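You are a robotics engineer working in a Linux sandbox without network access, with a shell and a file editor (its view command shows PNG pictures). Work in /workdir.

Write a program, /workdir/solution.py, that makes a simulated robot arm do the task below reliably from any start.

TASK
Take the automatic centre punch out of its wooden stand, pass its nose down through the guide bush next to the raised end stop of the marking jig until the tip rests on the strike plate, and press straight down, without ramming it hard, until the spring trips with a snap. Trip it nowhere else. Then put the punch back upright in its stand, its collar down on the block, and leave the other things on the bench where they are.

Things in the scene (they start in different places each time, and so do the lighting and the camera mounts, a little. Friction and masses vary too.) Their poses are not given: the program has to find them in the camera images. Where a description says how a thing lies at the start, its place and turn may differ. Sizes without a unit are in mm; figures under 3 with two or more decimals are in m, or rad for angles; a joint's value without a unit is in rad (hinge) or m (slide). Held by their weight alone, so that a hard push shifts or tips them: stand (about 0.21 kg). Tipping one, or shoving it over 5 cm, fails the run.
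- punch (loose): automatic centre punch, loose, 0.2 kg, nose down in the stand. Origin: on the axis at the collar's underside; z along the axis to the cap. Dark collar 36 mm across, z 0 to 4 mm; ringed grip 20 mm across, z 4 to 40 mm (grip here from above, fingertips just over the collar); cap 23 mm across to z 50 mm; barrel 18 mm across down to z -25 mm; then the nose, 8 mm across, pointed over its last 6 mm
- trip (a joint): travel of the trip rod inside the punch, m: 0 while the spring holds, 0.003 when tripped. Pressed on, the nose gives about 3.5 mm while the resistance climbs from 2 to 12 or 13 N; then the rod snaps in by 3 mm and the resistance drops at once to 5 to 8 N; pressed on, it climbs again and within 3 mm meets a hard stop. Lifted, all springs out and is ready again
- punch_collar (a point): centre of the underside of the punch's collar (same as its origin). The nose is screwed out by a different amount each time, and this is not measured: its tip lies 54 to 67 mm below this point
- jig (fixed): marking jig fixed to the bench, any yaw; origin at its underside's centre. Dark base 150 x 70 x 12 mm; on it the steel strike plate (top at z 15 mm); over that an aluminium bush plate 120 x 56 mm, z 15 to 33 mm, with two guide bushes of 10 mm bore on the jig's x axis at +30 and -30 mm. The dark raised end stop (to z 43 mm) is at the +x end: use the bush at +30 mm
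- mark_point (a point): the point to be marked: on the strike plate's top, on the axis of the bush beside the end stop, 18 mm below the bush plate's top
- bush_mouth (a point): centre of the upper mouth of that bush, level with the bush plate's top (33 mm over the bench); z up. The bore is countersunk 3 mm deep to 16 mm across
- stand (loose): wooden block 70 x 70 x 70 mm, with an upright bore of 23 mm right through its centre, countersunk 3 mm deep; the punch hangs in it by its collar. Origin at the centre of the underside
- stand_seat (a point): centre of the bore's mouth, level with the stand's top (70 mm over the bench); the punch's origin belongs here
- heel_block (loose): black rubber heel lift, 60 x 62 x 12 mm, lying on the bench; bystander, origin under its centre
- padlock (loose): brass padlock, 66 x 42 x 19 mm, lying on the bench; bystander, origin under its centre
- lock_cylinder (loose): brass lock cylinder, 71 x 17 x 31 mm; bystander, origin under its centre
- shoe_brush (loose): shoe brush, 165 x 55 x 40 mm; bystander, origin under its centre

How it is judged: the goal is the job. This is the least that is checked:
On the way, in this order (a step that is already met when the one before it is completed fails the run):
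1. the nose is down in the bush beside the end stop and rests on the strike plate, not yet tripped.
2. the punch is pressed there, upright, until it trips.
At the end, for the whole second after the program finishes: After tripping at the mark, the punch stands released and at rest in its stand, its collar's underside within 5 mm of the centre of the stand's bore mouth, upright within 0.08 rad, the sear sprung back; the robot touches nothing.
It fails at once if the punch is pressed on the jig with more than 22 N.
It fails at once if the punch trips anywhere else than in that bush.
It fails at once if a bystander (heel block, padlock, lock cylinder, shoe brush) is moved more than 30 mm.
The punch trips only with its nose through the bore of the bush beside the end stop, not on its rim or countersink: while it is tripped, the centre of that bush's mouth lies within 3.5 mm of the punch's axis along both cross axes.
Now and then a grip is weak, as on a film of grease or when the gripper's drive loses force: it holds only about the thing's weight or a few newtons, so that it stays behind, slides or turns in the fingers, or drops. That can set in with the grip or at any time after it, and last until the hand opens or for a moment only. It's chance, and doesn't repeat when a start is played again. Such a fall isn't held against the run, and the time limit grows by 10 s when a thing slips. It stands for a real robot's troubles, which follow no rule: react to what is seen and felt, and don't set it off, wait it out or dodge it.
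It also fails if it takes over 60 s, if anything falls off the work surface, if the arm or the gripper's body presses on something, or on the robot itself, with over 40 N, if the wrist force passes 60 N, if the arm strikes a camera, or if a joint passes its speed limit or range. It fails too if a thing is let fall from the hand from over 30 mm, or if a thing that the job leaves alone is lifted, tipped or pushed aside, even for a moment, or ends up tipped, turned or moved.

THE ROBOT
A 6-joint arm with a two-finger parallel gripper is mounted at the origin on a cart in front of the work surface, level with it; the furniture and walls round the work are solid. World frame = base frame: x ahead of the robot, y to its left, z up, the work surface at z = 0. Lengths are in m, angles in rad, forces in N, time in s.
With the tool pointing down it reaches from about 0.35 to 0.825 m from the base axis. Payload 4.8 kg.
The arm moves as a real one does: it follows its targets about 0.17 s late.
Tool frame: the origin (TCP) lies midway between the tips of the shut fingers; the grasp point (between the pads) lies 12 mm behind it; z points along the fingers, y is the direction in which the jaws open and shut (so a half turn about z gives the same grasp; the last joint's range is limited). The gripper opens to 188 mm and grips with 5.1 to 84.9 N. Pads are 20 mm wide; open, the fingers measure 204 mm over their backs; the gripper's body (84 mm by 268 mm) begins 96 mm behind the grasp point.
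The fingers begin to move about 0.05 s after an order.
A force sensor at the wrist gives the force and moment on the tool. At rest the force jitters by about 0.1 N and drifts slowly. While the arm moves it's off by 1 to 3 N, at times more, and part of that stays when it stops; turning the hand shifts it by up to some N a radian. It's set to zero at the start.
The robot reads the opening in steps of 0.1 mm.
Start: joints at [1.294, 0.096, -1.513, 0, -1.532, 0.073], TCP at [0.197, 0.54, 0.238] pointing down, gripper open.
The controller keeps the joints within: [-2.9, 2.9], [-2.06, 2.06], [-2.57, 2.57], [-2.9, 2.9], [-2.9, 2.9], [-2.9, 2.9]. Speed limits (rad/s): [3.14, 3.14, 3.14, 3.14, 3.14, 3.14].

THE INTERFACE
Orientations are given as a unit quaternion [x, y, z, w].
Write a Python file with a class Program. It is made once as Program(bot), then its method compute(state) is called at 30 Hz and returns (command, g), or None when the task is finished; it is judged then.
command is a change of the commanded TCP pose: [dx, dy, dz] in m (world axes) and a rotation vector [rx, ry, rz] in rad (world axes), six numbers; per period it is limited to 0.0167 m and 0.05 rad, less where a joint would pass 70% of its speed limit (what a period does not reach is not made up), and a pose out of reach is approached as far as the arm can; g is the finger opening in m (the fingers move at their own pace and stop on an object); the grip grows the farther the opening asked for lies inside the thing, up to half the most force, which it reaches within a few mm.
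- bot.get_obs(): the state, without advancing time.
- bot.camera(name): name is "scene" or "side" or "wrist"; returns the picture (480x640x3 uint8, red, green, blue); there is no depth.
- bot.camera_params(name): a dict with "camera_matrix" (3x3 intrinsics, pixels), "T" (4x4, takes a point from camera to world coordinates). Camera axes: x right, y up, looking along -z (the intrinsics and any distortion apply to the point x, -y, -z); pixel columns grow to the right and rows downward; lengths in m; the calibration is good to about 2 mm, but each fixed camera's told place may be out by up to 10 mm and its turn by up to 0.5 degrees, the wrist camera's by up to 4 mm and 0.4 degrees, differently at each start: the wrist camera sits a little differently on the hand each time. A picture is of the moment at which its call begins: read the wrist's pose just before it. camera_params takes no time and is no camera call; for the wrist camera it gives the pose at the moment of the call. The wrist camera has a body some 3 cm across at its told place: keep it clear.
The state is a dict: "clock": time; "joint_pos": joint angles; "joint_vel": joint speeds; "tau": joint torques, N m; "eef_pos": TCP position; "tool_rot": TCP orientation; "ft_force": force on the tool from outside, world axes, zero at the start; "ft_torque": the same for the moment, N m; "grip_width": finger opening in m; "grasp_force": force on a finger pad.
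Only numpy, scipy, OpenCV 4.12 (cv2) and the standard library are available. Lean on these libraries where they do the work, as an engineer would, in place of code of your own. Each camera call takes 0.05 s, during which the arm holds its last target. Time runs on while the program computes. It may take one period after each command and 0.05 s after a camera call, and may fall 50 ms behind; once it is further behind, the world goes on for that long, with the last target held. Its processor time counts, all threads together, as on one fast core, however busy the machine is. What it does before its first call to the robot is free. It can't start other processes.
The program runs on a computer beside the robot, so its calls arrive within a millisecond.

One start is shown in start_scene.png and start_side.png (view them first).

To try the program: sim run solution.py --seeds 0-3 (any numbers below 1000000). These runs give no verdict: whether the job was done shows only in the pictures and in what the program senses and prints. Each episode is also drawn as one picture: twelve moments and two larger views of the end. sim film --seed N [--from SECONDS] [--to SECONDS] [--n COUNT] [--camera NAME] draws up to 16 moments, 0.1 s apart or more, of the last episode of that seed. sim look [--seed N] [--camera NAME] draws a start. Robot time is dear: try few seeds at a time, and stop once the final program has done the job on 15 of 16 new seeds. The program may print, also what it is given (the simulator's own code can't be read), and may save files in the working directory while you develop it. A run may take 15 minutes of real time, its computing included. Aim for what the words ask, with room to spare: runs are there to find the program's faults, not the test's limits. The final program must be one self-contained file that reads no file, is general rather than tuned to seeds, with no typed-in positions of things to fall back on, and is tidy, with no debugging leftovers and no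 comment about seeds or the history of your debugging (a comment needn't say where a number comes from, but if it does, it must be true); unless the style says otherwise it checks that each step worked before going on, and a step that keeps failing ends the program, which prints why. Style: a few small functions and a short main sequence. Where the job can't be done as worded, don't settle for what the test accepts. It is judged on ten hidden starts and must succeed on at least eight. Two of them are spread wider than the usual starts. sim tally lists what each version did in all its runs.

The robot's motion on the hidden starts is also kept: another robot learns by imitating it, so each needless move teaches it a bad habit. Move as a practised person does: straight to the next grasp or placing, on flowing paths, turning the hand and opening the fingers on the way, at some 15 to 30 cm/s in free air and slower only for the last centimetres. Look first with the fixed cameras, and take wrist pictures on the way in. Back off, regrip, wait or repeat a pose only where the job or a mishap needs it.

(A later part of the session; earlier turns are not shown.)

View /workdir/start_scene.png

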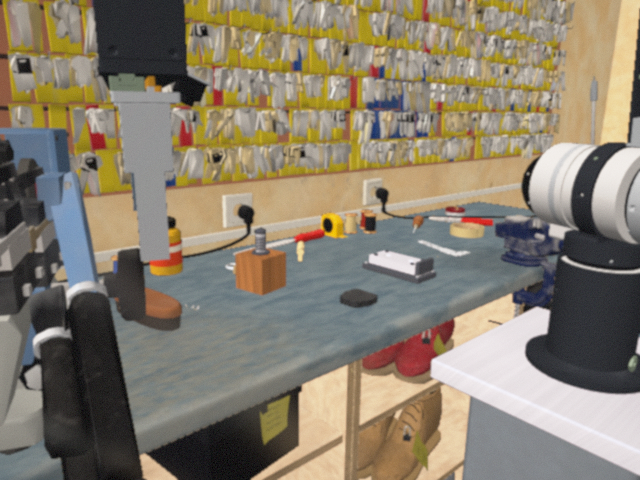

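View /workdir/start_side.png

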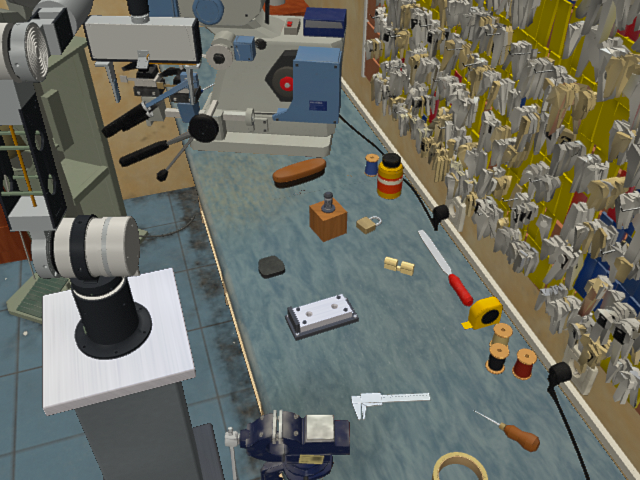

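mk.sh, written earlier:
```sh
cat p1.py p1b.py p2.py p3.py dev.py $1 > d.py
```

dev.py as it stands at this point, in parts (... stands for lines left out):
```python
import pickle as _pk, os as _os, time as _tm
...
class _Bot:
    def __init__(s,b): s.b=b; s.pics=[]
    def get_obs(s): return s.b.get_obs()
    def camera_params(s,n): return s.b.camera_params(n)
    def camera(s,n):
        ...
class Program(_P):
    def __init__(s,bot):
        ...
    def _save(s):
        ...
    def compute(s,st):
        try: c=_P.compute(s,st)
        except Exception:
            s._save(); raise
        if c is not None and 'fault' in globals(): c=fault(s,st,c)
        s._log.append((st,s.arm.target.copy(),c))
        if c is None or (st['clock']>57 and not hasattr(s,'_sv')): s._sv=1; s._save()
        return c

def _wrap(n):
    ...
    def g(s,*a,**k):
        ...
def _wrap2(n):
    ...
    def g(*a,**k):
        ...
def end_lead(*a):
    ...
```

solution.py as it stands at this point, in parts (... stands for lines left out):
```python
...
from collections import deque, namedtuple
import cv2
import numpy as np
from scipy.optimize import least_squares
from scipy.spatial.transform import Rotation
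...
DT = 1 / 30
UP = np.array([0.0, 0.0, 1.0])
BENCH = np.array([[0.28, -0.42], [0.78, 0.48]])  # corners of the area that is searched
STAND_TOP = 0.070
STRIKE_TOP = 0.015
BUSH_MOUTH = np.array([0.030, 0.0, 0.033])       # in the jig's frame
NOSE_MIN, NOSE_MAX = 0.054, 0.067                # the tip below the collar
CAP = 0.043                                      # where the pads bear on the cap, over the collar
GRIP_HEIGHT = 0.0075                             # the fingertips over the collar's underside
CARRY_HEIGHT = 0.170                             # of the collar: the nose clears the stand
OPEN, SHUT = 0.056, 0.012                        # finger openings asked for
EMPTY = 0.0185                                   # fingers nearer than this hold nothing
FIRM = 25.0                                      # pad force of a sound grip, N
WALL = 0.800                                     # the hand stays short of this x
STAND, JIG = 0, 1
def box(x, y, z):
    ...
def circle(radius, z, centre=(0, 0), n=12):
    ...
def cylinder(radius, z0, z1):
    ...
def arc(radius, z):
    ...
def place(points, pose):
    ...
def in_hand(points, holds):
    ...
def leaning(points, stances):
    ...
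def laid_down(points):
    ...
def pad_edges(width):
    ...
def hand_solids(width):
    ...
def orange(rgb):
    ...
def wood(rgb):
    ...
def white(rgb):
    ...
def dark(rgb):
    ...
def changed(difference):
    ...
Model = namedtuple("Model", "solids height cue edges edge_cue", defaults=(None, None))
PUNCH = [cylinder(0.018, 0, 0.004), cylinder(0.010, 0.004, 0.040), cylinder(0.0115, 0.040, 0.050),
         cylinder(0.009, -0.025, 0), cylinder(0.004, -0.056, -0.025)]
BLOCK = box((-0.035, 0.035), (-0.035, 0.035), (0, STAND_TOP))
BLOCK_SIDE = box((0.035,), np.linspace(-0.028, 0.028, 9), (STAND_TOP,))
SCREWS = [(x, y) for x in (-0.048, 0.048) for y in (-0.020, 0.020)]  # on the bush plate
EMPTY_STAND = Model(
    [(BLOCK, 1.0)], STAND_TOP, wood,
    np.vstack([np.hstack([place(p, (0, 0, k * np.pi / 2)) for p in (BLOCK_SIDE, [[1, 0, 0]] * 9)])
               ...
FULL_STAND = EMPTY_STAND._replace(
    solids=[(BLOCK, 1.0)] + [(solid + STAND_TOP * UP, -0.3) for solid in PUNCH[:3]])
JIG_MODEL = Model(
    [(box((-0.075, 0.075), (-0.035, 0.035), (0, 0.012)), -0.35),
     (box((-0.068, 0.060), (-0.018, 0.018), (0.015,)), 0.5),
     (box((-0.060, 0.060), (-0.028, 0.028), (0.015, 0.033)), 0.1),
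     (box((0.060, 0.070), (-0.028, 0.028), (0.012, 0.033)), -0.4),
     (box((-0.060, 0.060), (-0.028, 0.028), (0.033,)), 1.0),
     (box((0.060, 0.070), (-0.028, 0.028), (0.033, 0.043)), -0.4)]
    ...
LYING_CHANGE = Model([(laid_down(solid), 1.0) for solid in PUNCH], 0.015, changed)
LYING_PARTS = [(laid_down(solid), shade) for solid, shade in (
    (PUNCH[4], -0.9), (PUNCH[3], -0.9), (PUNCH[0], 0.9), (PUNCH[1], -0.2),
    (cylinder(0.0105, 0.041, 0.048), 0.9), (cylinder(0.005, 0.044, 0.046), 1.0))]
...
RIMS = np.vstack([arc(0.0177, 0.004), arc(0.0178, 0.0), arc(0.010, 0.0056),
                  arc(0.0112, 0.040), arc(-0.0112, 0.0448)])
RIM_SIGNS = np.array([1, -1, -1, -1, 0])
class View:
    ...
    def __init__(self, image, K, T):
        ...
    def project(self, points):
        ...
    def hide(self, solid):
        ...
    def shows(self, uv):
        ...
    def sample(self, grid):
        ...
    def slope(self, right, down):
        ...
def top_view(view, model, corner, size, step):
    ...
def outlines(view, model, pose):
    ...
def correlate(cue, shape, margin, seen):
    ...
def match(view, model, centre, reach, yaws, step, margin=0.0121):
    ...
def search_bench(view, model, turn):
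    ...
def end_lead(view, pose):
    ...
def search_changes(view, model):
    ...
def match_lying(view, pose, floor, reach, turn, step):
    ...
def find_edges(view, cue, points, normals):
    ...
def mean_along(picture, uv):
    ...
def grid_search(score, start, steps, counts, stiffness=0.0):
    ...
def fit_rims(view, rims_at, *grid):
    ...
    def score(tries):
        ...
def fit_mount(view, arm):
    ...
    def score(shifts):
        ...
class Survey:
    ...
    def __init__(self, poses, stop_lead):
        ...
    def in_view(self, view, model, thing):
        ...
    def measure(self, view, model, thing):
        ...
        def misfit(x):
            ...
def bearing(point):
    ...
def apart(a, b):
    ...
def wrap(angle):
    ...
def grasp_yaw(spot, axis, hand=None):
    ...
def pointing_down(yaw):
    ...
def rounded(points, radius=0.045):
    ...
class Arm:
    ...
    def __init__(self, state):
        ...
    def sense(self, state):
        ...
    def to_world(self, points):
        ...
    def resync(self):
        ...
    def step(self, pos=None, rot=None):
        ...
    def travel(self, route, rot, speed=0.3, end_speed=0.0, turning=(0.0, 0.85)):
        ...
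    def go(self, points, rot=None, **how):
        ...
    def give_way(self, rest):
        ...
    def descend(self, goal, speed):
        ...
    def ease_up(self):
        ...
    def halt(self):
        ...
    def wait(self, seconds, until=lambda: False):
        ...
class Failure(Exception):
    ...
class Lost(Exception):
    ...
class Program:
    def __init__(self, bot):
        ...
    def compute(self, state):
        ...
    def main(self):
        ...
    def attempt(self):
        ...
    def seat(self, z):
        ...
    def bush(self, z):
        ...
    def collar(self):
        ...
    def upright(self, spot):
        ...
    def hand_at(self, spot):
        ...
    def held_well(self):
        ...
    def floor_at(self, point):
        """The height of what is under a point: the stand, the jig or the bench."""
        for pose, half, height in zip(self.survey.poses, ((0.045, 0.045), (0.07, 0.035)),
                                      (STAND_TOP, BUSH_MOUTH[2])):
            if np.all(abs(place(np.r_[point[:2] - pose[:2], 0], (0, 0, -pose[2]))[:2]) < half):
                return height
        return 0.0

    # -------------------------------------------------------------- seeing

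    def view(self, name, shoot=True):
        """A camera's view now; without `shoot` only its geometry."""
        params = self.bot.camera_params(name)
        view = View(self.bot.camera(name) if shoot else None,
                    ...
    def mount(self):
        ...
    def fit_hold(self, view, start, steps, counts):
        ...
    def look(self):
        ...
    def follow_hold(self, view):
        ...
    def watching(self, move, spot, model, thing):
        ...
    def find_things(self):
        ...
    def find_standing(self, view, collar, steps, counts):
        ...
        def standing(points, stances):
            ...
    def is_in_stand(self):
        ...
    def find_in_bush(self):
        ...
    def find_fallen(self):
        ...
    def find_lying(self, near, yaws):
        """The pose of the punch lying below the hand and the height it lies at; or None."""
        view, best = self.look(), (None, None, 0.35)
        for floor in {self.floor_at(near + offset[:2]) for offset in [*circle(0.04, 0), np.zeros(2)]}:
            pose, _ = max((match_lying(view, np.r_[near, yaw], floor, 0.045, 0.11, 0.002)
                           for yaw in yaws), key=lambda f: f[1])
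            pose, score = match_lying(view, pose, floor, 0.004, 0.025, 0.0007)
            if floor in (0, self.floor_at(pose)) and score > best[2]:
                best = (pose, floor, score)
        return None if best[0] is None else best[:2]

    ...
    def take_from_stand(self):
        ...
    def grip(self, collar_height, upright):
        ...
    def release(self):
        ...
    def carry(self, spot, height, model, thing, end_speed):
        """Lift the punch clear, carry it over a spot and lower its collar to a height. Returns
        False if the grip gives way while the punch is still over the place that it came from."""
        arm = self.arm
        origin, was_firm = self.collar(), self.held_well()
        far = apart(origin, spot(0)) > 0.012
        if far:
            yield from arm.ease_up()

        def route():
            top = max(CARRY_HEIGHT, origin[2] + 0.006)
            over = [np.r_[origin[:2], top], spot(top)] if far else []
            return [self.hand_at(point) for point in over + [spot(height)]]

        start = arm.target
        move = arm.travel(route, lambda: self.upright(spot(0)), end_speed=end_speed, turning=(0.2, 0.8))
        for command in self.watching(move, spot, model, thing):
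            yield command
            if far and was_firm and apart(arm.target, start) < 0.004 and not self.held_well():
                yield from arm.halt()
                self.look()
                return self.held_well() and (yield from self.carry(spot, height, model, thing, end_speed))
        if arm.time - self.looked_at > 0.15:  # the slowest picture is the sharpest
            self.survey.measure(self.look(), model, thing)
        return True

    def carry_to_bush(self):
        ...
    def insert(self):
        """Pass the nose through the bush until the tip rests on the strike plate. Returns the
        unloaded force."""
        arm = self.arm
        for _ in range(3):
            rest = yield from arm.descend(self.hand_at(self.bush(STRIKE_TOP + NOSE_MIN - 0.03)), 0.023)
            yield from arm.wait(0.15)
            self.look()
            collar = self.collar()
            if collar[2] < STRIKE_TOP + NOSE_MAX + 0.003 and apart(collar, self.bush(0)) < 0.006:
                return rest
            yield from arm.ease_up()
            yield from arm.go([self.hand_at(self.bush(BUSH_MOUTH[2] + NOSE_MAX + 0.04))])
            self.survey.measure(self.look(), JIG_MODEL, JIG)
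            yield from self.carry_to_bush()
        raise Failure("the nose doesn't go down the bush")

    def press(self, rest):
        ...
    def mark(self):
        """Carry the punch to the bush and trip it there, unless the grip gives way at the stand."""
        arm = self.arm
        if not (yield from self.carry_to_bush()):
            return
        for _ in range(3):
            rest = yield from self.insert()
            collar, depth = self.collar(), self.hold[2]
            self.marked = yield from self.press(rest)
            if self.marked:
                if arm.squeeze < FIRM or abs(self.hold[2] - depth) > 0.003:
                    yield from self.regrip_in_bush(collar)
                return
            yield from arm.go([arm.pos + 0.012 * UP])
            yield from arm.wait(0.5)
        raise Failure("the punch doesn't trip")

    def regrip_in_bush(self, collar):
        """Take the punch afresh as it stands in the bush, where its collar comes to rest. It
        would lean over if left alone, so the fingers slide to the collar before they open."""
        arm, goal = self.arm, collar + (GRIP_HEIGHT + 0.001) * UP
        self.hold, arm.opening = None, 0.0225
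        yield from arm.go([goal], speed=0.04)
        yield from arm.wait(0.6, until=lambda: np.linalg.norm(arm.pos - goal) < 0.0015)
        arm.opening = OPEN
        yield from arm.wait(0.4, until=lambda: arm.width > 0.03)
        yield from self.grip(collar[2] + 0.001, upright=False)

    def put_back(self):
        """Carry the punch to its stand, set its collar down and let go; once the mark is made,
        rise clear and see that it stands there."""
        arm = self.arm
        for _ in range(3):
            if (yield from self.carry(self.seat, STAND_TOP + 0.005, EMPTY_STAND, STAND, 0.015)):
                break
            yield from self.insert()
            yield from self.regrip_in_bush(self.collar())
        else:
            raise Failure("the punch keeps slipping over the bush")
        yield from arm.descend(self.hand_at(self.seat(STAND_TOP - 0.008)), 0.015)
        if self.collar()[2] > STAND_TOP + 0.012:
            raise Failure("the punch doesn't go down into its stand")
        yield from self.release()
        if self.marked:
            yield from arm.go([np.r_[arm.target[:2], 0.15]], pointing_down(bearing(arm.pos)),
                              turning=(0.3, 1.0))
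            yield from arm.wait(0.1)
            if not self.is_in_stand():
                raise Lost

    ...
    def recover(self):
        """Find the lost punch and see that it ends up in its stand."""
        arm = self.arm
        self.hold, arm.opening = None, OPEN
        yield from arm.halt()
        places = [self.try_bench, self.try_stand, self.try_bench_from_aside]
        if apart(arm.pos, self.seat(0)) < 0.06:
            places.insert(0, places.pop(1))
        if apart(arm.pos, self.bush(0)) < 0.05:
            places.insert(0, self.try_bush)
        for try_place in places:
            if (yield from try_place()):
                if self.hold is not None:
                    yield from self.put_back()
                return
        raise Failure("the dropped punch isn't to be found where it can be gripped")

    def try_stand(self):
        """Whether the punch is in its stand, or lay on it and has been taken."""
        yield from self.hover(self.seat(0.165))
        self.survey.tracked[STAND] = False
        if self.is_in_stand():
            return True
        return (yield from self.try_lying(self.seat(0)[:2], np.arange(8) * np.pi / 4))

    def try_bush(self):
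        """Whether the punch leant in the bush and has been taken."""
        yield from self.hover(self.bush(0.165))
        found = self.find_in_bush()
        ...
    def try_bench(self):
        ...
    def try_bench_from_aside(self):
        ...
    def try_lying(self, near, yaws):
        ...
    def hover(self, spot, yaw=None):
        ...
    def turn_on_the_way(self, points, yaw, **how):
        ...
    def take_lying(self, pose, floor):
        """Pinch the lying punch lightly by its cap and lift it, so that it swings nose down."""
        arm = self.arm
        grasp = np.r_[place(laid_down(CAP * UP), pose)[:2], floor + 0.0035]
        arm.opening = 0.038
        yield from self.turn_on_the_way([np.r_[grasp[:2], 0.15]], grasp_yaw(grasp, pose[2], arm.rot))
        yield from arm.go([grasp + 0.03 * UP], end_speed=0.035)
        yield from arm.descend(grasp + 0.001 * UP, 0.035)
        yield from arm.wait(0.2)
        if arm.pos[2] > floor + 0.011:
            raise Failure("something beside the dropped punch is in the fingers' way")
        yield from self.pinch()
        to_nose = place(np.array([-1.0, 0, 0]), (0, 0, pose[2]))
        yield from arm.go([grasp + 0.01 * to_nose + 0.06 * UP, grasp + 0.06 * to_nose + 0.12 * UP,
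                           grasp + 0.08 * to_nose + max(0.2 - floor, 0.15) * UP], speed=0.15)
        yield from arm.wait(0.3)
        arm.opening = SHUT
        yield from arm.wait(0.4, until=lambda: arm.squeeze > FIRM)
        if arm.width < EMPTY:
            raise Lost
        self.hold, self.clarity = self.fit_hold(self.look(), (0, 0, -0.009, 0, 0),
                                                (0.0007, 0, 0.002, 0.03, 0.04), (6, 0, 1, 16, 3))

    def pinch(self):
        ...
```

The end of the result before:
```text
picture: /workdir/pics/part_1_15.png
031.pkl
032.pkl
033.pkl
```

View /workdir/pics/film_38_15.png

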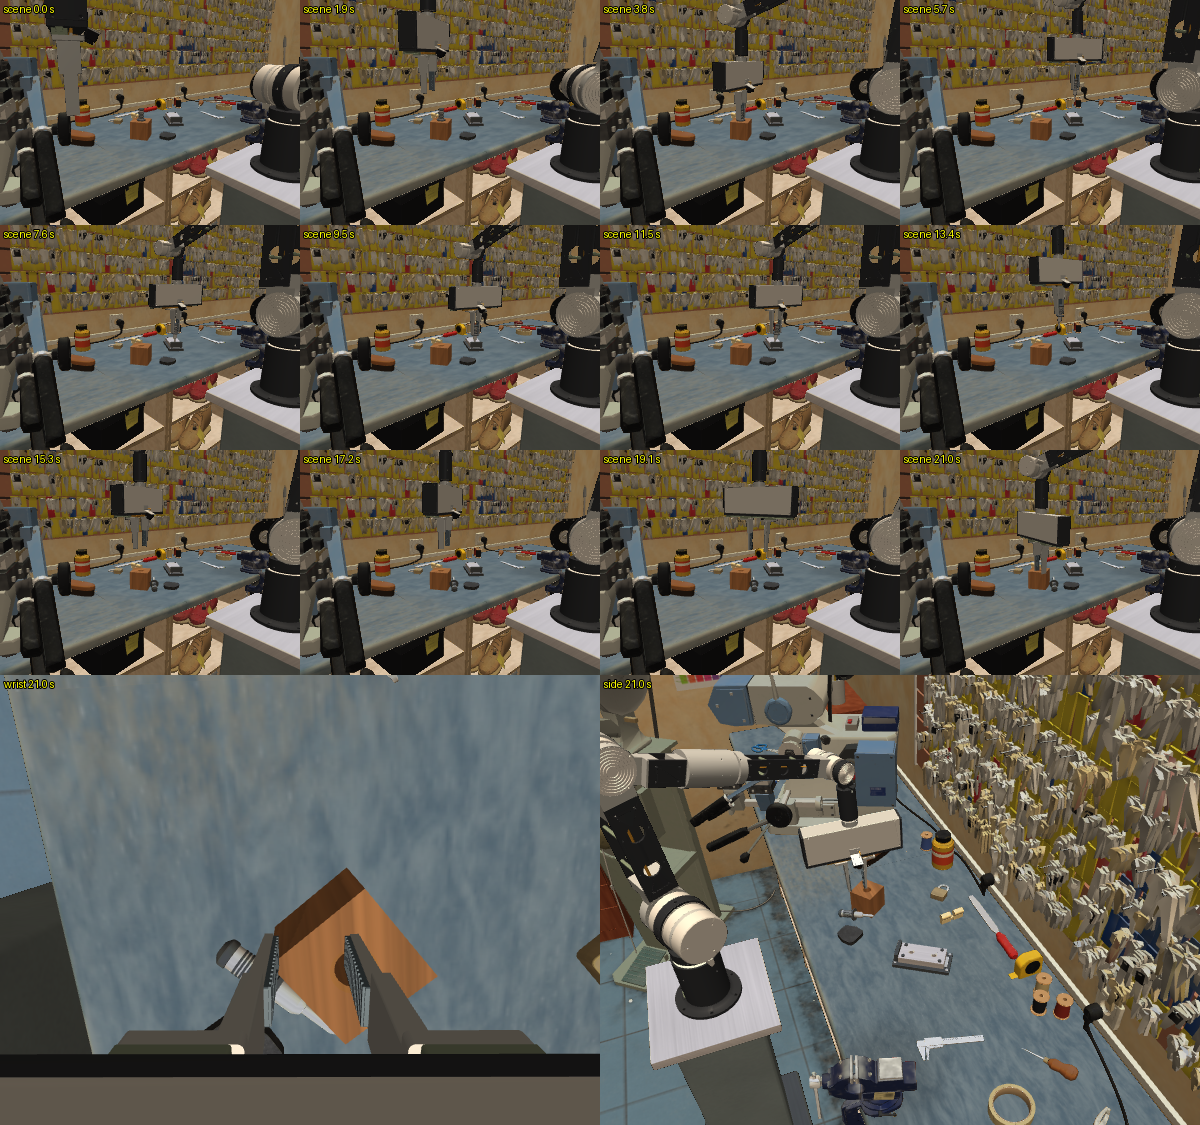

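```bash
cd /workdir && python3 - <<'E'
s=open('solution.py').read()
def rep(a,b):
    global s
    assert s.count(a)==1,a
    s=s.replace(a,b)
rep('''        return 0.0

    # -------------------------------------------------------------- seeing''','''        return 0.0

    def floors_round(self, point):
        """The heights within a finger's reach of a point, the highest first."""
        spots = point[:2] + np.vstack([circle(0.04, 0), np.zeros(3)])[:, :2]
        return sorted(set(map(self.floor_at, spots)), reverse=True)

    # -------------------------------------------------------------- seeing''')
rep('''        for floor in {self.floor_at(near + offset[:2]) for offset in [*circle(0.04, 0), np.zeros(2)]}:
''','''        for floor in self.floors_round(near):
            if floor < STAND_TOP:
                view.hide(place(BLOCK, self.survey.poses[STAND]))
''')
rep("if floor in (0, self.floor_at(pose)) and score","if floor == self.floor_at(pose) and score")
rep('''        places = [self.try_bench, self.try_stand, self.try_bench_from_aside]''','''        places = [self.try_bench, self.try_in_stand, self.try_on_stand, self.try_bench_from_aside]''')
rep('''    def try_stand(self):
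        """Whether the punch is in its stand, or lay on it and has been taken."""
        yield from self.hover(self.seat(0.165))
        self.survey.tracked[STAND] = False
        if self.is_in_stand():
            return True
        return''','''    def try_in_stand(self):
        """Whether the punch is in its stand."""
        yield from self.hover(self.seat(0.165))
        self.survey.tracked[STAND] = False
        return self.is_in_stand()

    def try_on_stand(self):
        """Whether the punch lay on top of its stand and has been taken."""
        yield from self.hover(self.seat(0.165))
        return''')
rep('''        yield from arm.go([grasp + 0.03 * UP], end_speed=0.035)
''','''        yield from arm.go([np.r_[grasp[:2], self.floors_round(grasp)[0] + 0.033]], end_speed=0.035)
''')
open('solution.py','w').write(s)
s=open('dev.py').read()
s=s.replace("(st['clock']>57 and","((st['clock']>57 or np.linalg.norm(st['ft_force'])>28) and")
s+='''
_sc=search_changes
def search_changes(*a):
    r=_sc(*a); print('      side',None if r is None else r*1e3); return r
'''
open('dev.py','w').write(s)
E
sh mk.sh f3.py; sim run d.py --seeds 15
```

```text
seed 15: ran (33.67 s, 1.07 s of it while the program computed)
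  peaks (forces smoothed over 0.04 s; joint_speed as a share of its limit): {'wrist_N': 14.94, 'joint_speed': 0.31}
  printed:
       3.4-3.7 grip  (([-0.46, -0.13,  6.2 ,  0.  ,  0.  ]), ([466.24, 160.98,  70.  ]))
       3.7-6.3 carry True (([-0.23, -0.13,  6.2 , -6.4 ,  0.  ]), ([516.75, -86.71, 110.08]))
       6.3-8.0 insert [-0.11 -0.4  -1.93] (([-0.34, -0.13,  6.2 , -8.  ,  0.  ]), ([514.82, -83.16,  70.68]))
       8.0-10.2 press True (([ -0.54,  -0.13,   5.08, -11.2 ,   0.  ]), ([515.13, -83.13,  63.57]))
    The punch isn't in the fingers; looking for it.
          fit_rims [  -1.56    0.24   -7.68 -202.8    -7.2 ] 0.75
          fit_rims [  1.78   0.   -36.39  15.    -7.2 ] 0.74
       14.9-15.2 grip  (([ 1.78,  0.  ,  6.61, 15.  , -7.2 ]), ([505.39, -81.23,  69.55]))
          fit_rims [ -2.04   0.   -23.68  33.6   -7.2 ] 0.21
          fit_rims [ 9.24  0.   -4.72 80.   -7.2 ] 0.13
    The punch isn't in the fingers; looking for it.
          fit_rims [-0.56 -5.12 -2.32  0.    0.  ] 0.17
          side [ 613.47  -36.21 2268.93]
          match_lying [ 614.07  -31.61 2233.93] 0.59
          fit_rims [ 3.39  0.   -8.68  4.8  40.  ] 0.73
       21.7-27.1 take_lying  (([ 3.39,  0.  , 34.32,  4.8 , 40.  ]), ([638.14, -65.39, 169.33]))
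       27.1-30.8 carry True (([ 3.16,  0.  , 34.64, -1.6 , 40.  ]), ([459.74, 167.37,  81.53]))
          fit_rims [-0.16 -1.   -3.12  0.    0.  ] 0.55
       27.1-32.3 put_back  
       17.5-32.3 recover  
    Done: the punch tripped at the mark and is back in its stand.
    weak []
    mount [-0.25  2.63  3.2 ] 3 leads [0.05, 0.02, 0.02, 0.05, 0.06] log 34 end 32.3
seed 15 drawn, picture: /workdir/pics/film_39_15.png
1 run
```

```bash
cd /workdir && python3 - <<'E'
s=open('solution.py').read()
def rep(a,b):
    global s
    assert s.count(a)==1,a
    s=s.replace(a,b)
old=s[s.index("    def regrip_in_bush"):s.index("    def put_back")]
rep(old,'''    def regrip_in_bush(self):
        """After a slip: leave the punch leaning in the bush and take it afresh."""
        yield from self.release()
        if not (yield from self.try_bush()):
            raise Lost

''')
rep('''            collar, depth = self.collar(), self.hold[2]
''','''            depth = self.hold[2]
''')
rep('''                    yield from self.regrip_in_bush(collar)
''','''                    yield from arm.ease_up()
                    yield from arm.wait(0.25)
                    yield from self.regrip_in_bush()
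''')
rep("self.regrip_in_bush(self.collar())","self.regrip_in_bush()")
open('solution.py','w').write(s)
E
sh mk.sh f3.py; sim run d.py --seeds 16; sh mk.sh f1.py; sim run d.py --seeds 17
```

```text
seed 16: ran (32.41 s, 1.66 s of it while the program computed)
  peaks (forces smoothed over 0.04 s; joint_speed as a share of its limit): {'wrist_N': 14.28, 'joint_speed': 0.37}
  printed:
       3.3-3.6 grip  (([-0.1 ,  0.  ,  6.95,  0.  ,  0.  ]), ([446.79, 281.4 ,  70.  ]))
       3.6-6.2 carry True (([-0.1 ,  0.  ,  6.95, -6.4 ,  0.  ]), ([569.99,  51.75, 109.28]))
       6.2-7.7 insert [-0.44 -0.02 -2.38] (([-0.1 ,  0.  ,  6.95, -6.4 ,  0.  ]), ([568.47,  53.4 ,  76.21]))
       7.7-10.1 press True (([-0.04,  0.  ,  4.31, -6.4 ,  0.  ]), ([568.93,  53.41,  70.04]))
          fit_rims [  -1.24   -0.84   -1.28   55.2  -214.8 ] 0.54
          fit_rims [ -0.26   0.   -35.42  15.    -7.2 ] 0.73
       13.9-14.2 grip  (([-0.26,  0.  ,  7.58, 15.  , -7.2 ]), ([571.09,  42.67,  74.77]))
       10.7-14.2 regrip_in_bush  (([-0.26,  0.  ,  7.58, 15.  , -7.2 ]), ([571.09,  42.67,  74.77]))
          fit_rims [  2.76   0.   -37.48 416.    -7.2 ] 0.15
    The punch isn't in the fingers; looking for it.
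          fit_rims [ 3.6   4.   -1.12  0.    0.  ] 0.07
          side None
          match_lying [ 447.48  278.71 1900.8 ] 0.59
          fit_rims [ -0.67   0.    -5.88 -85.2   -9.6 ] 0.65
       18.7-25.5 take_lying  (([ -0.67,   0.  ,  37.12, -85.2 ,  -9.6 ]), ([461.62, 237.4 , 187.66]))
       25.5-29.4 carry True (([ -1.29,   0.  ,  38.24, -98.8 ,  -9.6 ]), ([444.85, 276.05,  80.84]))
          fit_rims [ 0.84 -0.4  -0.32  0.    0.  ] 0.58
       25.5-30.9 put_back  
       16.6-30.9 recover  
    Done: the punch tripped at the mark and is back in its stand.
    weak []
    mount [ 2.24 -0.42  2.64] 3 leads [0.12, 0.07, 0.03, 0.02, 0.04, 0.04] log 35 end 30.9
seed 16 drawn, picture: /workdir/pics/film_40_16.png
1 run
seed 17: ran (31.25 s, 0.78 s of it while the program computed)
  peaks (forces smoothed over 0.04 s; joint_speed as a share of its limit): {'wrist_N': 10.29, 'joint_speed': 0.41}
  printed:
       3.5-3.8 grip  (([-0.36,  0.13,  6.18,  0.  ,  0.  ]), ([600.24, 170.73,  70.  ]))
          fit_rims [  8.12   0.13 -43.36 264.     0.  ] 0.19
    The punch isn't in the fingers; looking for it.
          side [ 409.16 -125.52  872.66]
          match_lying [ 418.46 -118.92  822.66] 0.59
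          fit_rims [ -0.08   0.    -7.88 -48.   -17.6 ] 0.72
       8.6-14.8 take_lying  (([ -0.08,   0.  ,  35.12, -48.  , -17.6 ]), ([ 390.21, -147.95,  169.69]))
       14.8-17.8 carry True (([ -1.15,   0.  ,  37.84, -40.  , -17.6 ]), ([601.27, 169.23,  77.91]))
       14.8-18.5 put_back  
       5.8-18.5 recover  
       19.2-19.5 grip  (([-0.14,  0.  ,  7.32,  0.  ,  0.  ]), ([601.4 , 170.75,  70.  ]))
       19.5-22.5 carry True (([-0.48,  0.  ,  7.96,  0.  ,  0.  ]), ([ 496.64, -141.82,  104.62]))
       22.5-24.0 insert [ 0.21  0.   -2.13] (([-0.7 ,  0.  ,  8.28, -1.6 ,  0.  ]), ([ 497.75, -140.47,   70.71]))
       24.0-25.1 press True (([-0.7 ,  0.  ,  8.28, -9.6 ,  0.  ]), ([ 498.03, -140.61,   67.07]))
       25.1-28.1 carry True (([-0.42,  0.  ,  7.8 , 15.2 ,  0.  ]), ([600.96, 169.67,  79.94]))
          fit_rims [ 0.   -0.24  0.    0.    0.  ] 0.59
       25.1-29.8 put_back  
    Done: the punch tripped at the mark and is back in its stand.
    weak []
    mount [-2.58 -0.42  3.68] 3 leads [0.11, 0.09, 0.07, 0.09, 0.06, 0.02, 0.03, 0.02] log 36 end 29.8
seed 17 drawn, picture: /workdir/pics/film_41_17.png
1 run
```

View /workdir/pics/film_40_16.png

```bash
cd /workdir && python3 - <<'E'
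import ast,re
s=open('solution.py').read();t=ast.parse(s)
names=set()
for n in ast.walk(t):
    if isinstance(n,(ast.FunctionDef,ast.ClassDef)): names.add(n.name)
    if isinstance(n,ast.Name) and isinstance(n.ctx,ast.Store): names.add(n.id)
    if isinstance(n,ast.Attribute) and isinstance(n.ctx,ast.Store): names.add(n.attr)
print([n for n in names if len(re.findall(r'\b'+n+r'\b',s))<2])
print(max(map(len,s.splitlines())),len(s.splitlines()))
E
grep -n -i "seed\|debug\|print" solution.py; sed -n '/def carry(/,/# ---.*after a drop/p' solution.py
```

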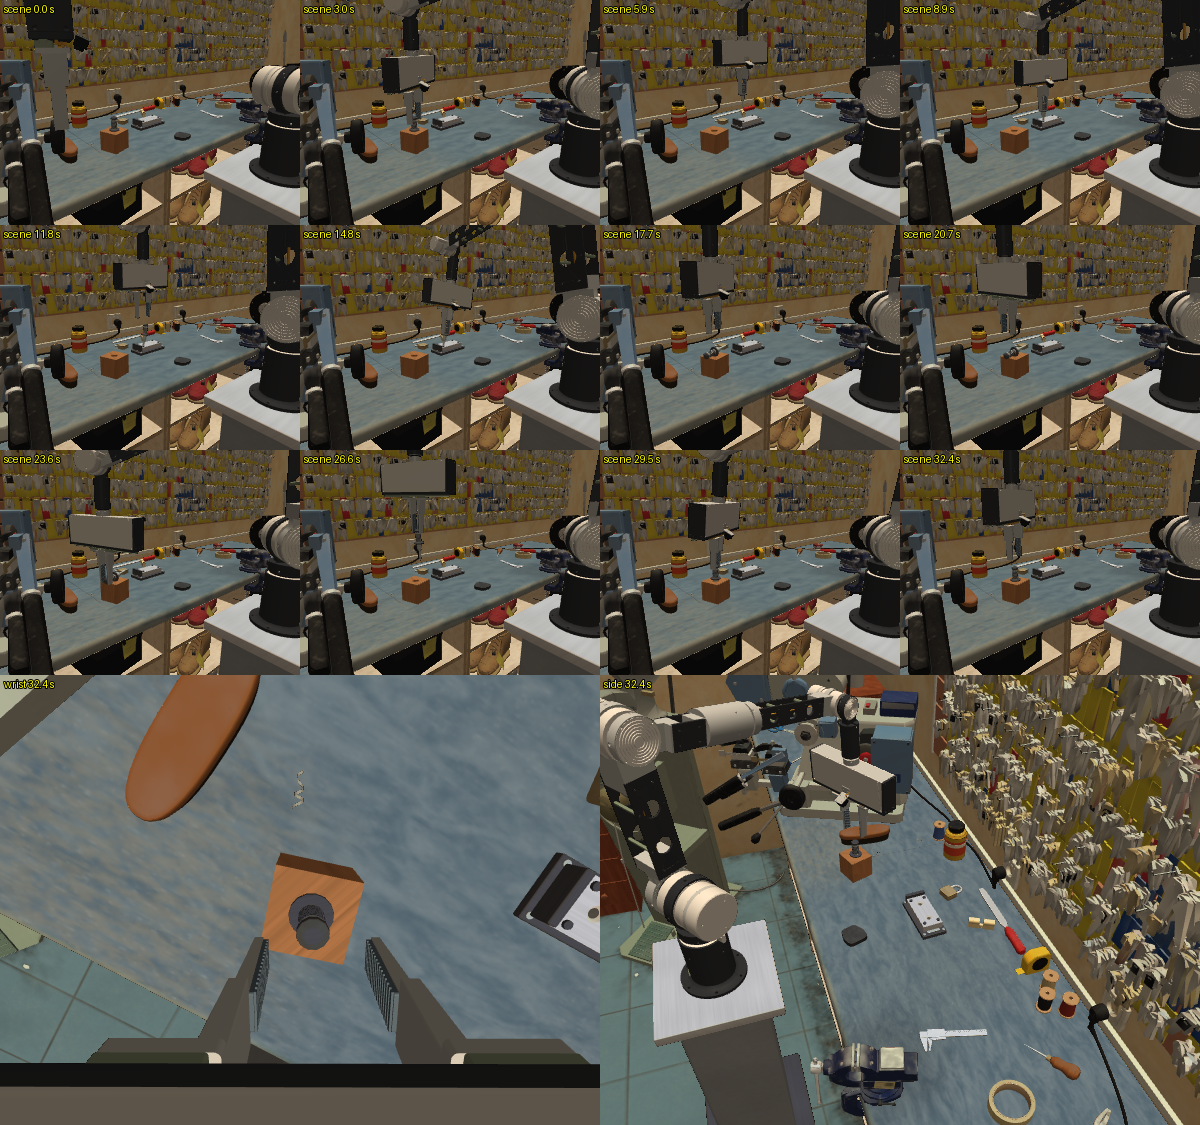

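```text
['Program', 'compute']
106 1003
560:            print("Stopped:", why)
570:                print("The punch isn't in the fingers; looking for it.")
574:                print("Done: the punch tripped at the mark and is back in its stand.")
    def carry(self, spot, height, model, thing, end_speed):
        """Lift the punch clear, carry it over a spot and lower its collar to a height. Returns
        False if the grip gives way while the punch is still over the place that it came from."""
        arm = self.arm
        origin, was_firm = self.collar(), self.held_well()
        far = apart(origin, spot(0)) > 0.012
        if far:
            yield from arm.ease_up()

        def route():
            top = max(CARRY_HEIGHT, origin[2] + 0.006)
            over = [np.r_[origin[:2], top], spot(top)] if far else []
            return [self.hand_at(point) for point in over + [spot(height)]]

        start = arm.target
        move = arm.travel(route, lambda: self.upright(spot(0)), end_speed=end_speed, turning=(0.2, 0.8))
        for command in self.watching(move, spot, model, thing):
            yield command
            if far and was_firm and apart(arm.target, start) < 0.004 and not self.held_well():
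                yield from arm.halt()
                self.look()
                return self.held_well() and (yield from self.carry(spot, height, model, thing, end_speed))
        if arm.time - self.looked_at > 0.15:  # the slowest picture is the sharpest
            self.survey.measure(self.look(), model, thing)
        return True

    def carry_to_bush(self):
        return self.carry(self.bush, BUSH_MOUTH[2] + NOSE_MAX + 0.003, JIG_MODEL, JIG, 0.025)

    def insert(self):
        """Pass the nose through the bush until the tip rests on the strike plate. Returns the
        unloaded force."""
        arm = self.arm
        for _ in range(3):
            rest = yield from arm.descend(self.hand_at(self.bush(STRIKE_TOP + NOSE_MIN - 0.03)), 0.023)
            yield from arm.wait(0.15)
            self.look()
            collar = self.collar()
            if collar[2] < STRIKE_TOP + NOSE_MAX + 0.003 and apart(collar, self.bush(0)) < 0.006:
                return rest
            yield from arm.ease_up()
            yield from arm.go([self.hand_at(self.bush(BUSH_MOUTH[2] + NOSE_MAX + 0.04))])
            self.survey.measure(self.look(), JIG_MODEL, JIG)
            yield from self.carry_to_bush()
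        raise Failure("the nose doesn't go down the bush")

    def press(self, rest):
        """Press straight down until the spring snaps; returns whether it did. A slip drops the
        force too, so after one the press goes on, at most to the stop behind the snap."""
        arm, peak, dropped = self.arm, 0.0, False
        lowest, depth = arm.target[2] - 0.05, self.hold[2]
        while arm.target[2] > lowest:
            load = arm.force[2] - rest[2]
            peak = max(peak, load)
            if peak > 10.5 and load < peak - 3:
                firm = arm.squeeze > FIRM
                self.look()
                if firm and self.hold[2] > depth - 0.0018:
                    return True
                peak, dropped, depth = 0.0, True, self.hold[2]
            if load > 16:
                return dropped
            speed = 0.006 if load < 12.5 else 0.004
            yield arm.step(arm.target + arm.give_way(rest) - speed * DT * UP)
        return False

    def mark(self):
        """Carry the punch to the bush and trip it there, unless the grip gives way at the stand."""
        arm = self.arm
        if not (yield from self.carry_to_bush()):
            return
        for _ in range(3):
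            rest = yield from self.insert()
            depth = self.hold[2]
            self.marked = yield from self.press(rest)
            if self.marked:
                if arm.squeeze < FIRM or abs(self.hold[2] - depth) > 0.003:
                    yield from arm.ease_up()
                    yield from arm.wait(0.25)
                    yield from self.regrip_in_bush()
                return
            yield from arm.go([arm.pos + 0.012 * UP])
            yield from arm.wait(0.5)
        raise Failure("the punch doesn't trip")

    def regrip_in_bush(self):
        """After a slip: leave the punch leaning in the bush and take it afresh."""
        yield from self.release()
        if not (yield from self.try_bush()):
            raise Lost

    def put_back(self):
        """Carry the punch to its stand, set its collar down and let go; once the mark is made,
        rise clear and see that it stands there."""
        arm = self.arm
        for _ in range(3):
            if (yield from self.carry(self.seat, STAND_TOP + 0.005, EMPTY_STAND, STAND, 0.015)):
                break
            yield from self.insert()
            yield from self.regrip_in_bush()
        else:
            raise Failure("the punch keeps slipping over the bush")
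        yield from arm.descend(self.hand_at(self.seat(STAND_TOP - 0.008)), 0.015)
        if self.collar()[2] > STAND_TOP + 0.012:
            raise Failure("the punch doesn't go down into its stand")
        yield from self.release()
        if self.marked:
            yield from arm.go([np.r_[arm.target[:2], 0.15]], pointing_down(bearing(arm.pos)),
                              turning=(0.3, 1.0))
            yield from arm.wait(0.1)
            if not self.is_in_stand():
                raise Lost

    # -------------------------------------------------------------- after a drop
```

```bash
cd /workdir && sim run solution.py --seeds 200-203
```

```text
seed 200: ran (15.98 s, 0.57 s of it while the program computed)
  peaks (forces smoothed over 0.04 s; joint_speed as a share of its limit): {'wrist_N': 10.8, 'joint_speed': 0.19}
  printed:
    Done: the punch tripped at the mark and is back in its stand.
seed 201: ran (15.38 s, 0.5 s of it while the program computed)
  peaks (forces smoothed over 0.04 s; joint_speed as a share of its limit): {'wrist_N': 10.93, 'joint_speed': 0.19}
  printed:
    Done: the punch tripped at the mark and is back in its stand.
seed 202: ran (14.6 s, 0.3 s of it while the program computed)
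  peaks (forces smoothed over 0.04 s; joint_speed as a share of its limit): {'wrist_N': 10.62, 'joint_speed': 0.2}
  printed:
    Done: the punch tripped at the mark and is back in its stand.
seed 203: ran (14.77 s, 0.37 s of it while the program computed)
  peaks (forces smoothed over 0.04 s; joint_speed as a share of its limit): {'wrist_N': 10.56, 'joint_speed': 0.2}
  printed:
    Done: the punch tripped at the mark and is back in its stand.
seed 200 drawn, picture: /workdir/pics/film_45_200.png
seed 201 drawn, picture: /workdir/pics/film_45_201.png
seed 202 drawn, picture: /workdir/pics/film_45_202.png
seed 203 drawn, picture: /workdir/pics/film_45_203.png
4 run
```

```bash
cd /workdir && sim run solution.py --seeds 204-207 | grep -v drawn; sim film --seed 200 --from 6 --to 9 --n 4 --camera wrist; python3 -c "
import cv2,glob,os
f=max(glob.glob('pics/part_*'),key=os.path.getmtime);print(f,cv2.imread(f).shape)"
```

```text
seed 204: ran (14.77 s, 0.26 s of it while the program computed)
  peaks (forces smoothed over 0.04 s; joint_speed as a share of its limit): {'wrist_N': 10.38, 'joint_speed': 0.18}
  printed:
    Done: the punch tripped at the mark and is back in its stand.
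seed 205: ran (15.46 s, 0.33 s of it while the program computed)
  peaks (forces smoothed over 0.04 s; joint_speed as a share of its limit): {'wrist_N': 10.9, 'joint_speed': 0.18}
  printed:
    Done: the punch tripped at the mark and is back in its stand.
seed 206: ran (14.85 s, 0.28 s of it while the program computed)
  peaks (forces smoothed over 0.04 s; joint_speed as a share of its limit): {'wrist_N': 10.73, 'joint_speed': 0.21}
  printed:
    Done: the punch tripped at the mark and is back in its stand.
seed 207: ran (14.92 s, 0.52 s of it while the program computed)
  peaks (forces smoothed over 0.04 s; joint_speed as a share of its limit): {'wrist_N': 10.91, 'joint_speed': 0.18}
  printed:
    Done: the punch tripped at the mark and is back in its stand.
4 run
picture: /workdir/pics/part_2_200.png
pics/part_2_200.png (900, 1200, 3)
```

```bash
cd /workdir && cat > chk.py <<'E'
import sys,subprocess,cv2,glob,os,numpy as np
T=[]
for s in sys.argv[1:]:
    p=subprocess.run(f'sim film --seed {s} --from 8.2 --to 8.8 --n 4 --camera wrist',shell=True,capture_output=True,text=True).stdout.split()[-1]
    a=cv2.imread(p)[450:,600:][50:400,130:470]
    b=cv2.imread(max(glob.glob(f'pics/film_*_{s}.png'),key=os.path.getmtime))[675:,:600][100:450,200:430]
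    cv2.putText(a,s,(5,25),0,.8,(0,255,255),2);T.append(np.hstack([a,b]))
while len(T)%3:T.append(T[0]*0)
cv2.imwrite('m.png',np.vstack([np.hstack(T[i:i+3]) for i in range(0,len(T),3)]))
E
python3 chk.py $(seq 200 207)
```

View /workdir/m.png

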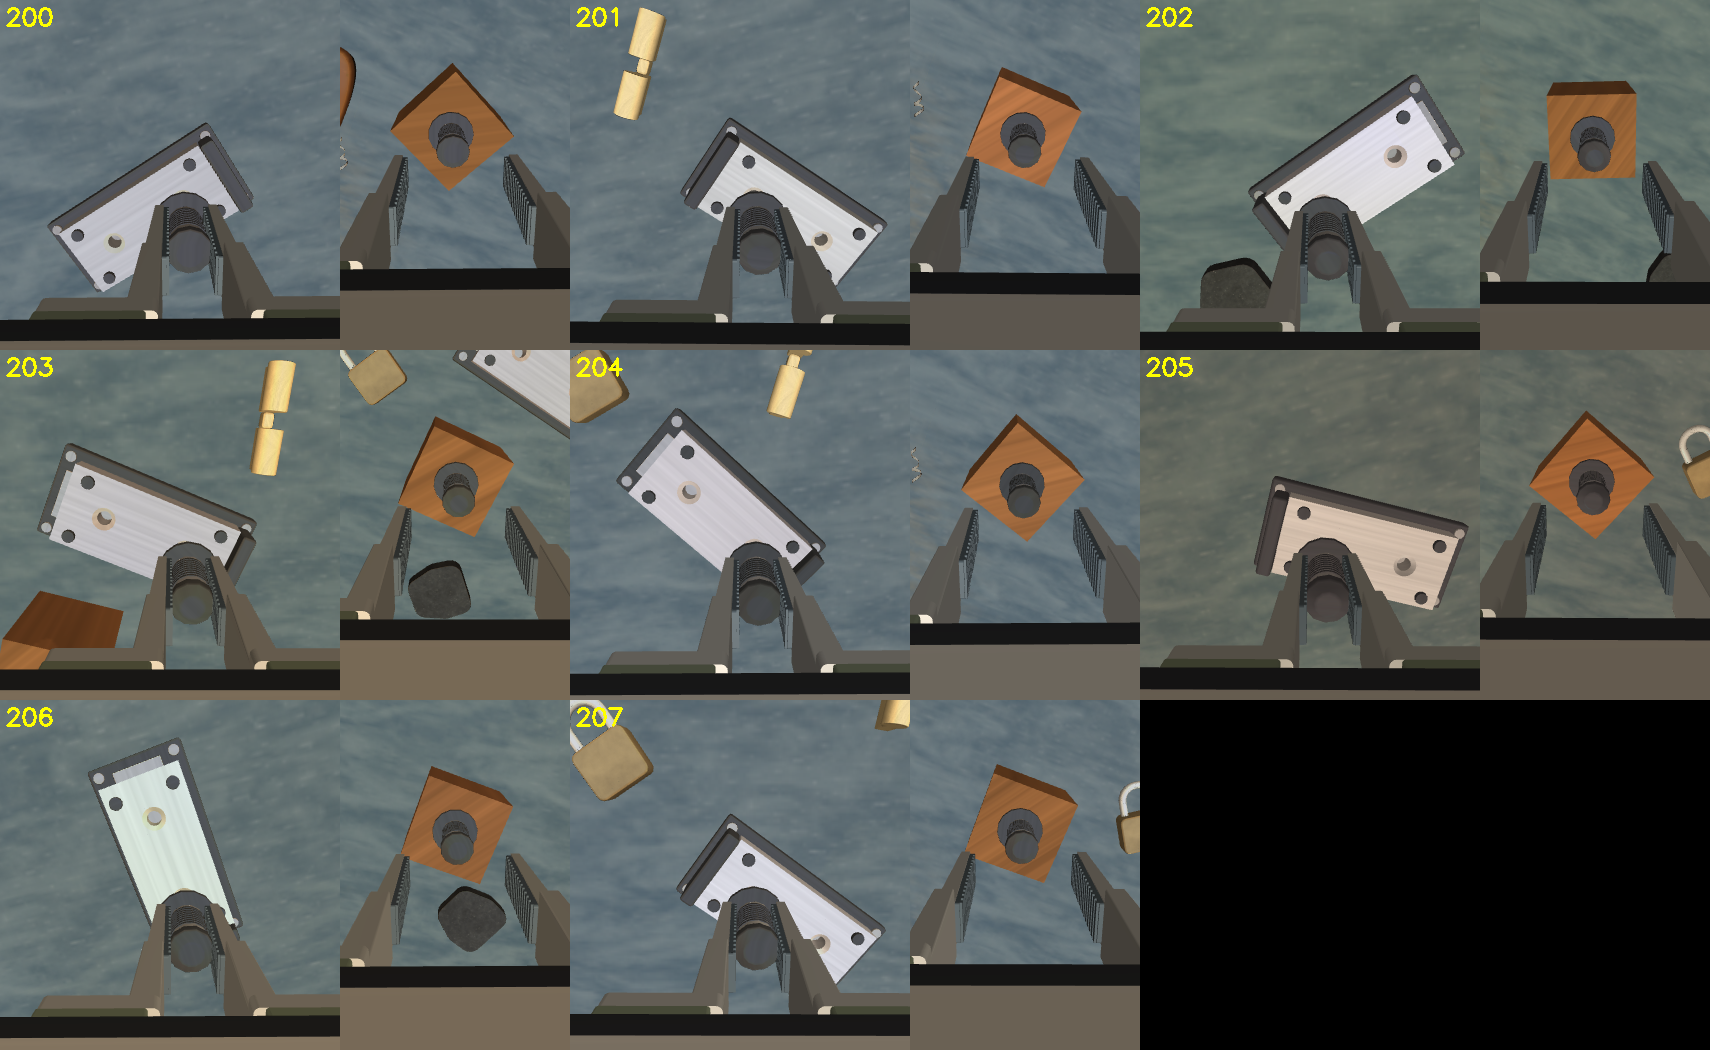

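```bash
cd /workdir && sim run solution.py --seeds 208-211 | grep -v drawn
```

```text
seed 208: ran (15.82 s, 0.23 s of it while the program computed)
  peaks (forces smoothed over 0.04 s; joint_speed as a share of its limit): {'wrist_N': 10.46, 'joint_speed': 0.2}
  printed:
    Done: the punch tripped at the mark and is back in its stand.
seed 209: ran (14.71 s, 0.31 s of it while the program computed)
  peaks (forces smoothed over 0.04 s; joint_speed as a share of its limit): {'wrist_N': 10.39, 'joint_speed': 0.23}
  printed:
    Done: the punch tripped at the mark and is back in its stand.
seed 210: ran (14.5 s, 0.32 s of it while the program computed)
  peaks (forces smoothed over 0.04 s; joint_speed as a share of its limit): {'wrist_N': 10.87, 'joint_speed': 0.18}
  printed:
    Done: the punch tripped at the mark and is back in its stand.
seed 211: ran (14.64 s, 0.33 s of it while the program computed)
  peaks (forces smoothed over 0.04 s; joint_speed as a share of its limit): {'wrist_N': 10.22, 'joint_speed': 0.18}
  printed:
    Done: the punch tripped at the mark and is back in its stand.
4 run
```

```bash
cd /workdir && sim run solution.py --seeds 212-215 | grep -v drawn; python3 chk.py $(seq 208 215); sim tally | tail -8
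```

View /workdir/m.png

```text
seed 212: ran (14.8 s, 0.37 s of it while the program computed)
  peaks (forces smoothed over 0.04 s; joint_speed as a share of its limit): {'wrist_N': 10.4, 'joint_speed': 0.21}
  printed:
    Done: the punch tripped at the mark and is back in its stand.
seed 213: ran (18.74 s, 0.42 s of it while the program computed)
  peaks (forces smoothed over 0.04 s; joint_speed as a share of its limit): {'wrist_N': 11.03, 'joint_speed': 0.18}
  printed:
    Done: the punch tripped at the mark and is back in its stand.
seed 214: ran (15.13 s, 0.38 s of it while the program computed)
  peaks (forces smoothed over 0.04 s; joint_speed as a share of its limit): {'wrist_N': 10.27, 'joint_speed': 0.2}
  printed:
    Done: the punch tripped at the mark and is back in its stand.
seed 215: ran (15.63 s, 0.6 s of it while the program computed)
  peaks (forces smoothed over 0.04 s; joint_speed as a share of its limit): {'wrist_N': 10.76, 'joint_speed': 0.19}
  printed:
    Done: the punch tripped at the mark and is back in its stand.
4 run
version 13, d.py: 8 runs, on seeds 100-107; peak wrist force 13 N, highest fall 0 mm, largest shift of a thing to be left alone 0 mm
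version 14, d.py: 2 runs, on seeds 11,100; peak wrist force 11 N, highest fall 0 mm, largest shift of a thing to be left alone 0 mm
version 15, d.py: 1 runs, on seeds 14; peak wrist force 11 N, highest fall 4 mm, largest shift of a thing to be left alone 0 mm
version 16, d.py: 1 runs, on seeds 15; peak wrist force 63 N, highest fall 25 mm, largest shift of a thing to be left alone 16 mm
version 17, d.py: 1 runs, on seeds 15; peak wrist force 15 N, highest fall 33 mm, largest shift of a thing to be left alone 0 mm
version 18, d.py: 1 runs, on seeds 16; peak wrist force 14 N, highest fall 21 mm, largest shift of a thing to be left alone 0 mm
version 19, d.py: 1 runs, on seeds 17; peak wrist force 10 N, highest fall 88 mm, largest shift of a thing to be left alone 0 mm
version 20, solution.py as it stands: 16 runs, on seeds 200-215; peak wrist force 11 N, highest fall 0 mm, largest shift of a thing to be left alone 0 mm
```

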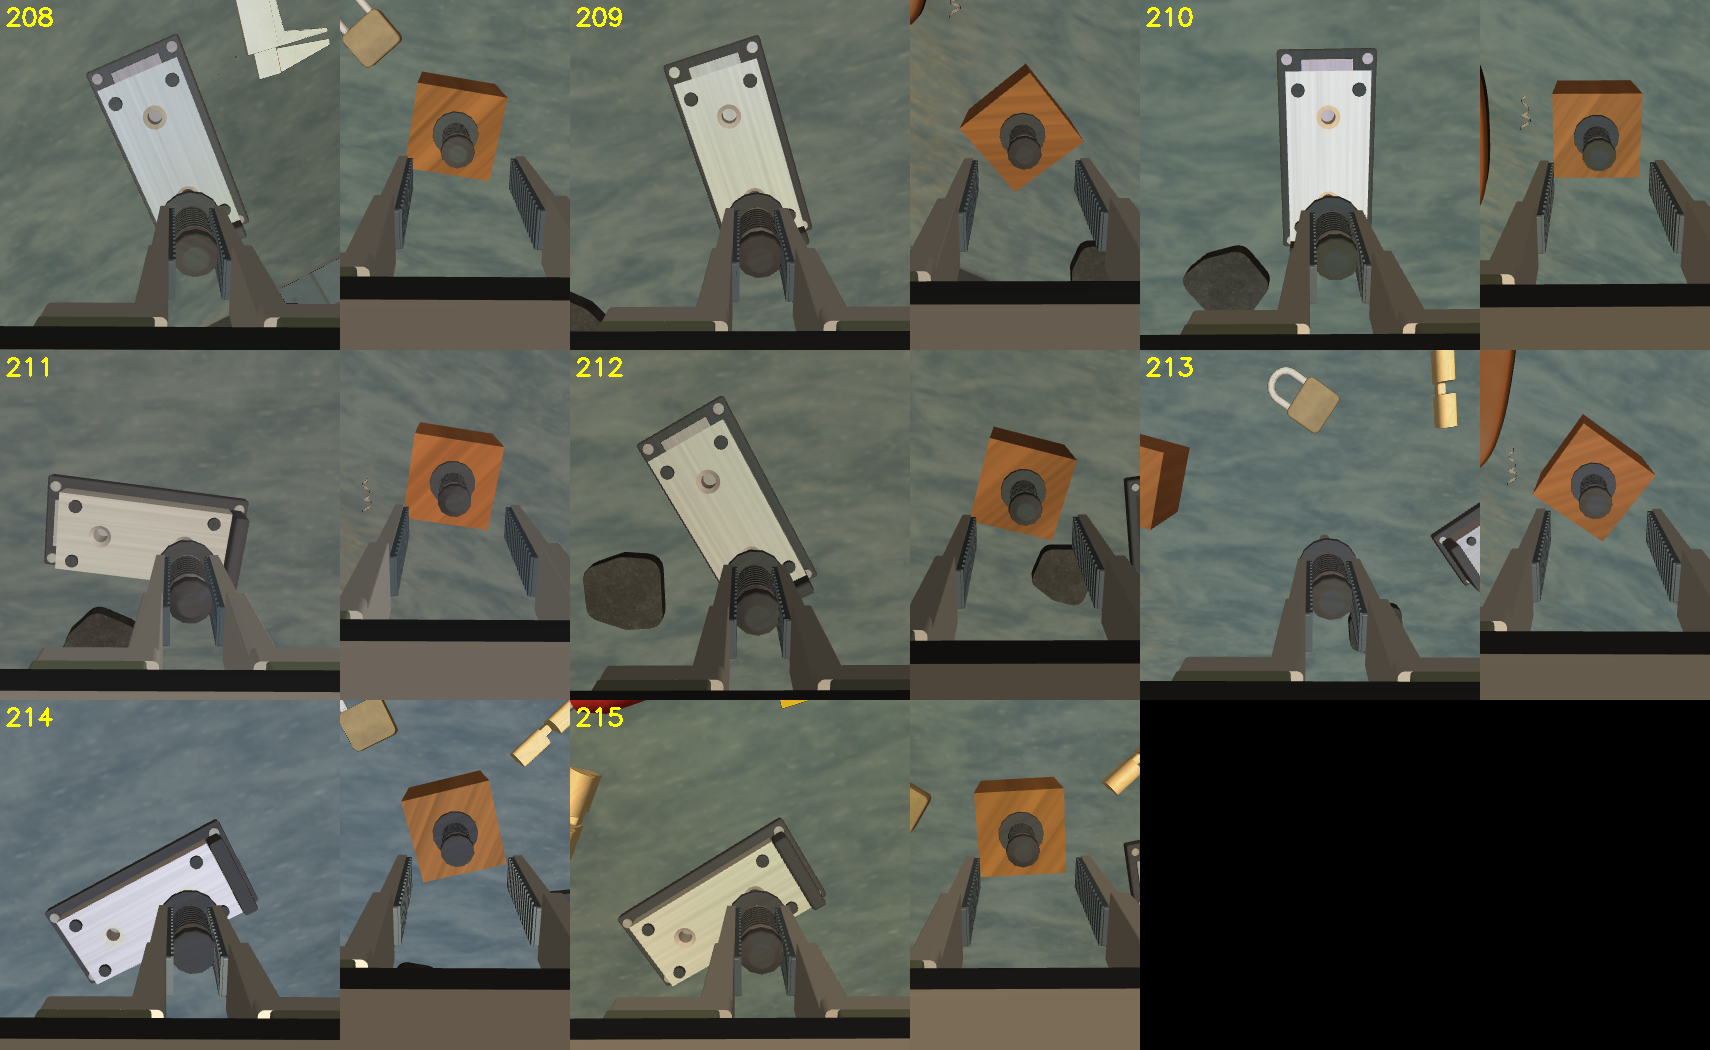

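```bash
cd /workdir && p=$(sim film --seed 213 --from 3 --to 12 --n 16 --camera wrist | awk '{print $2}'); cp $p m.png
```

View /workdir/m.png

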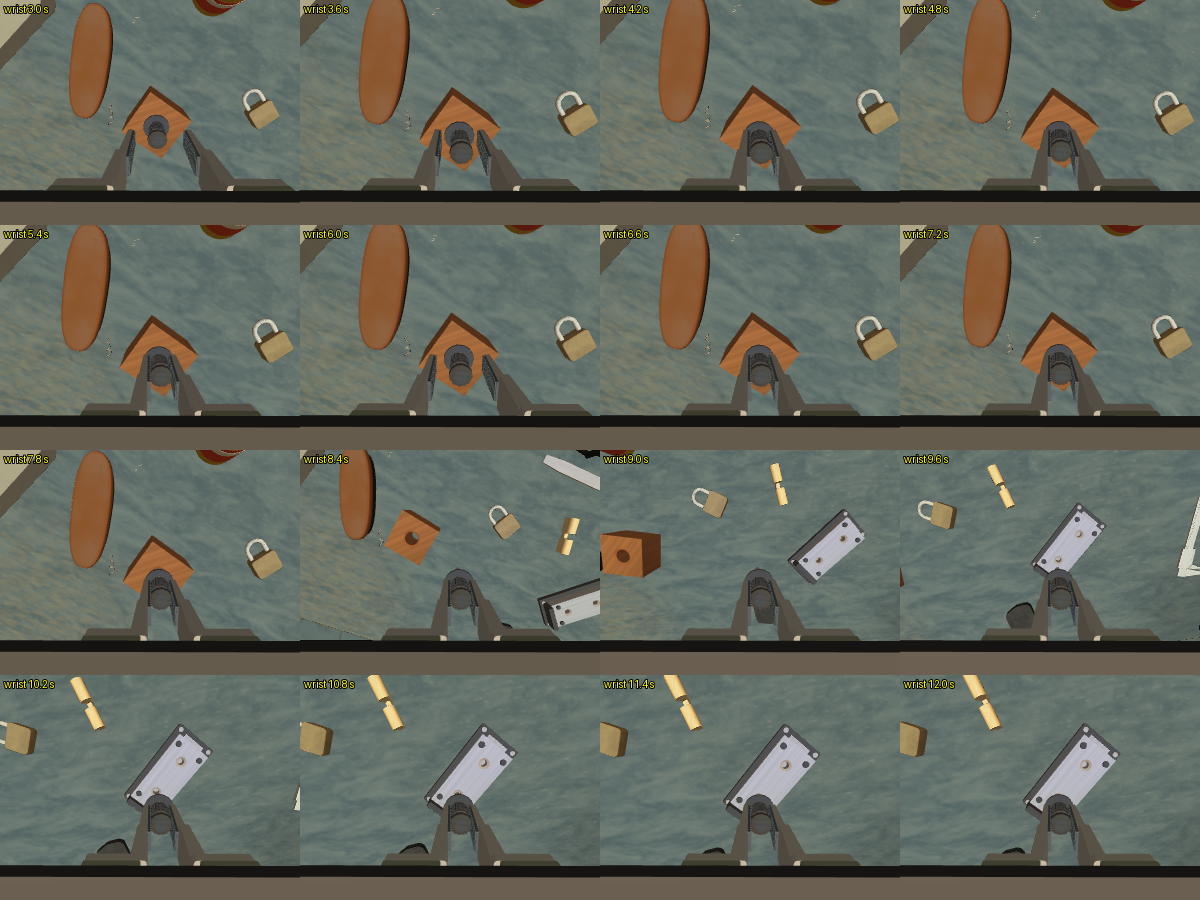

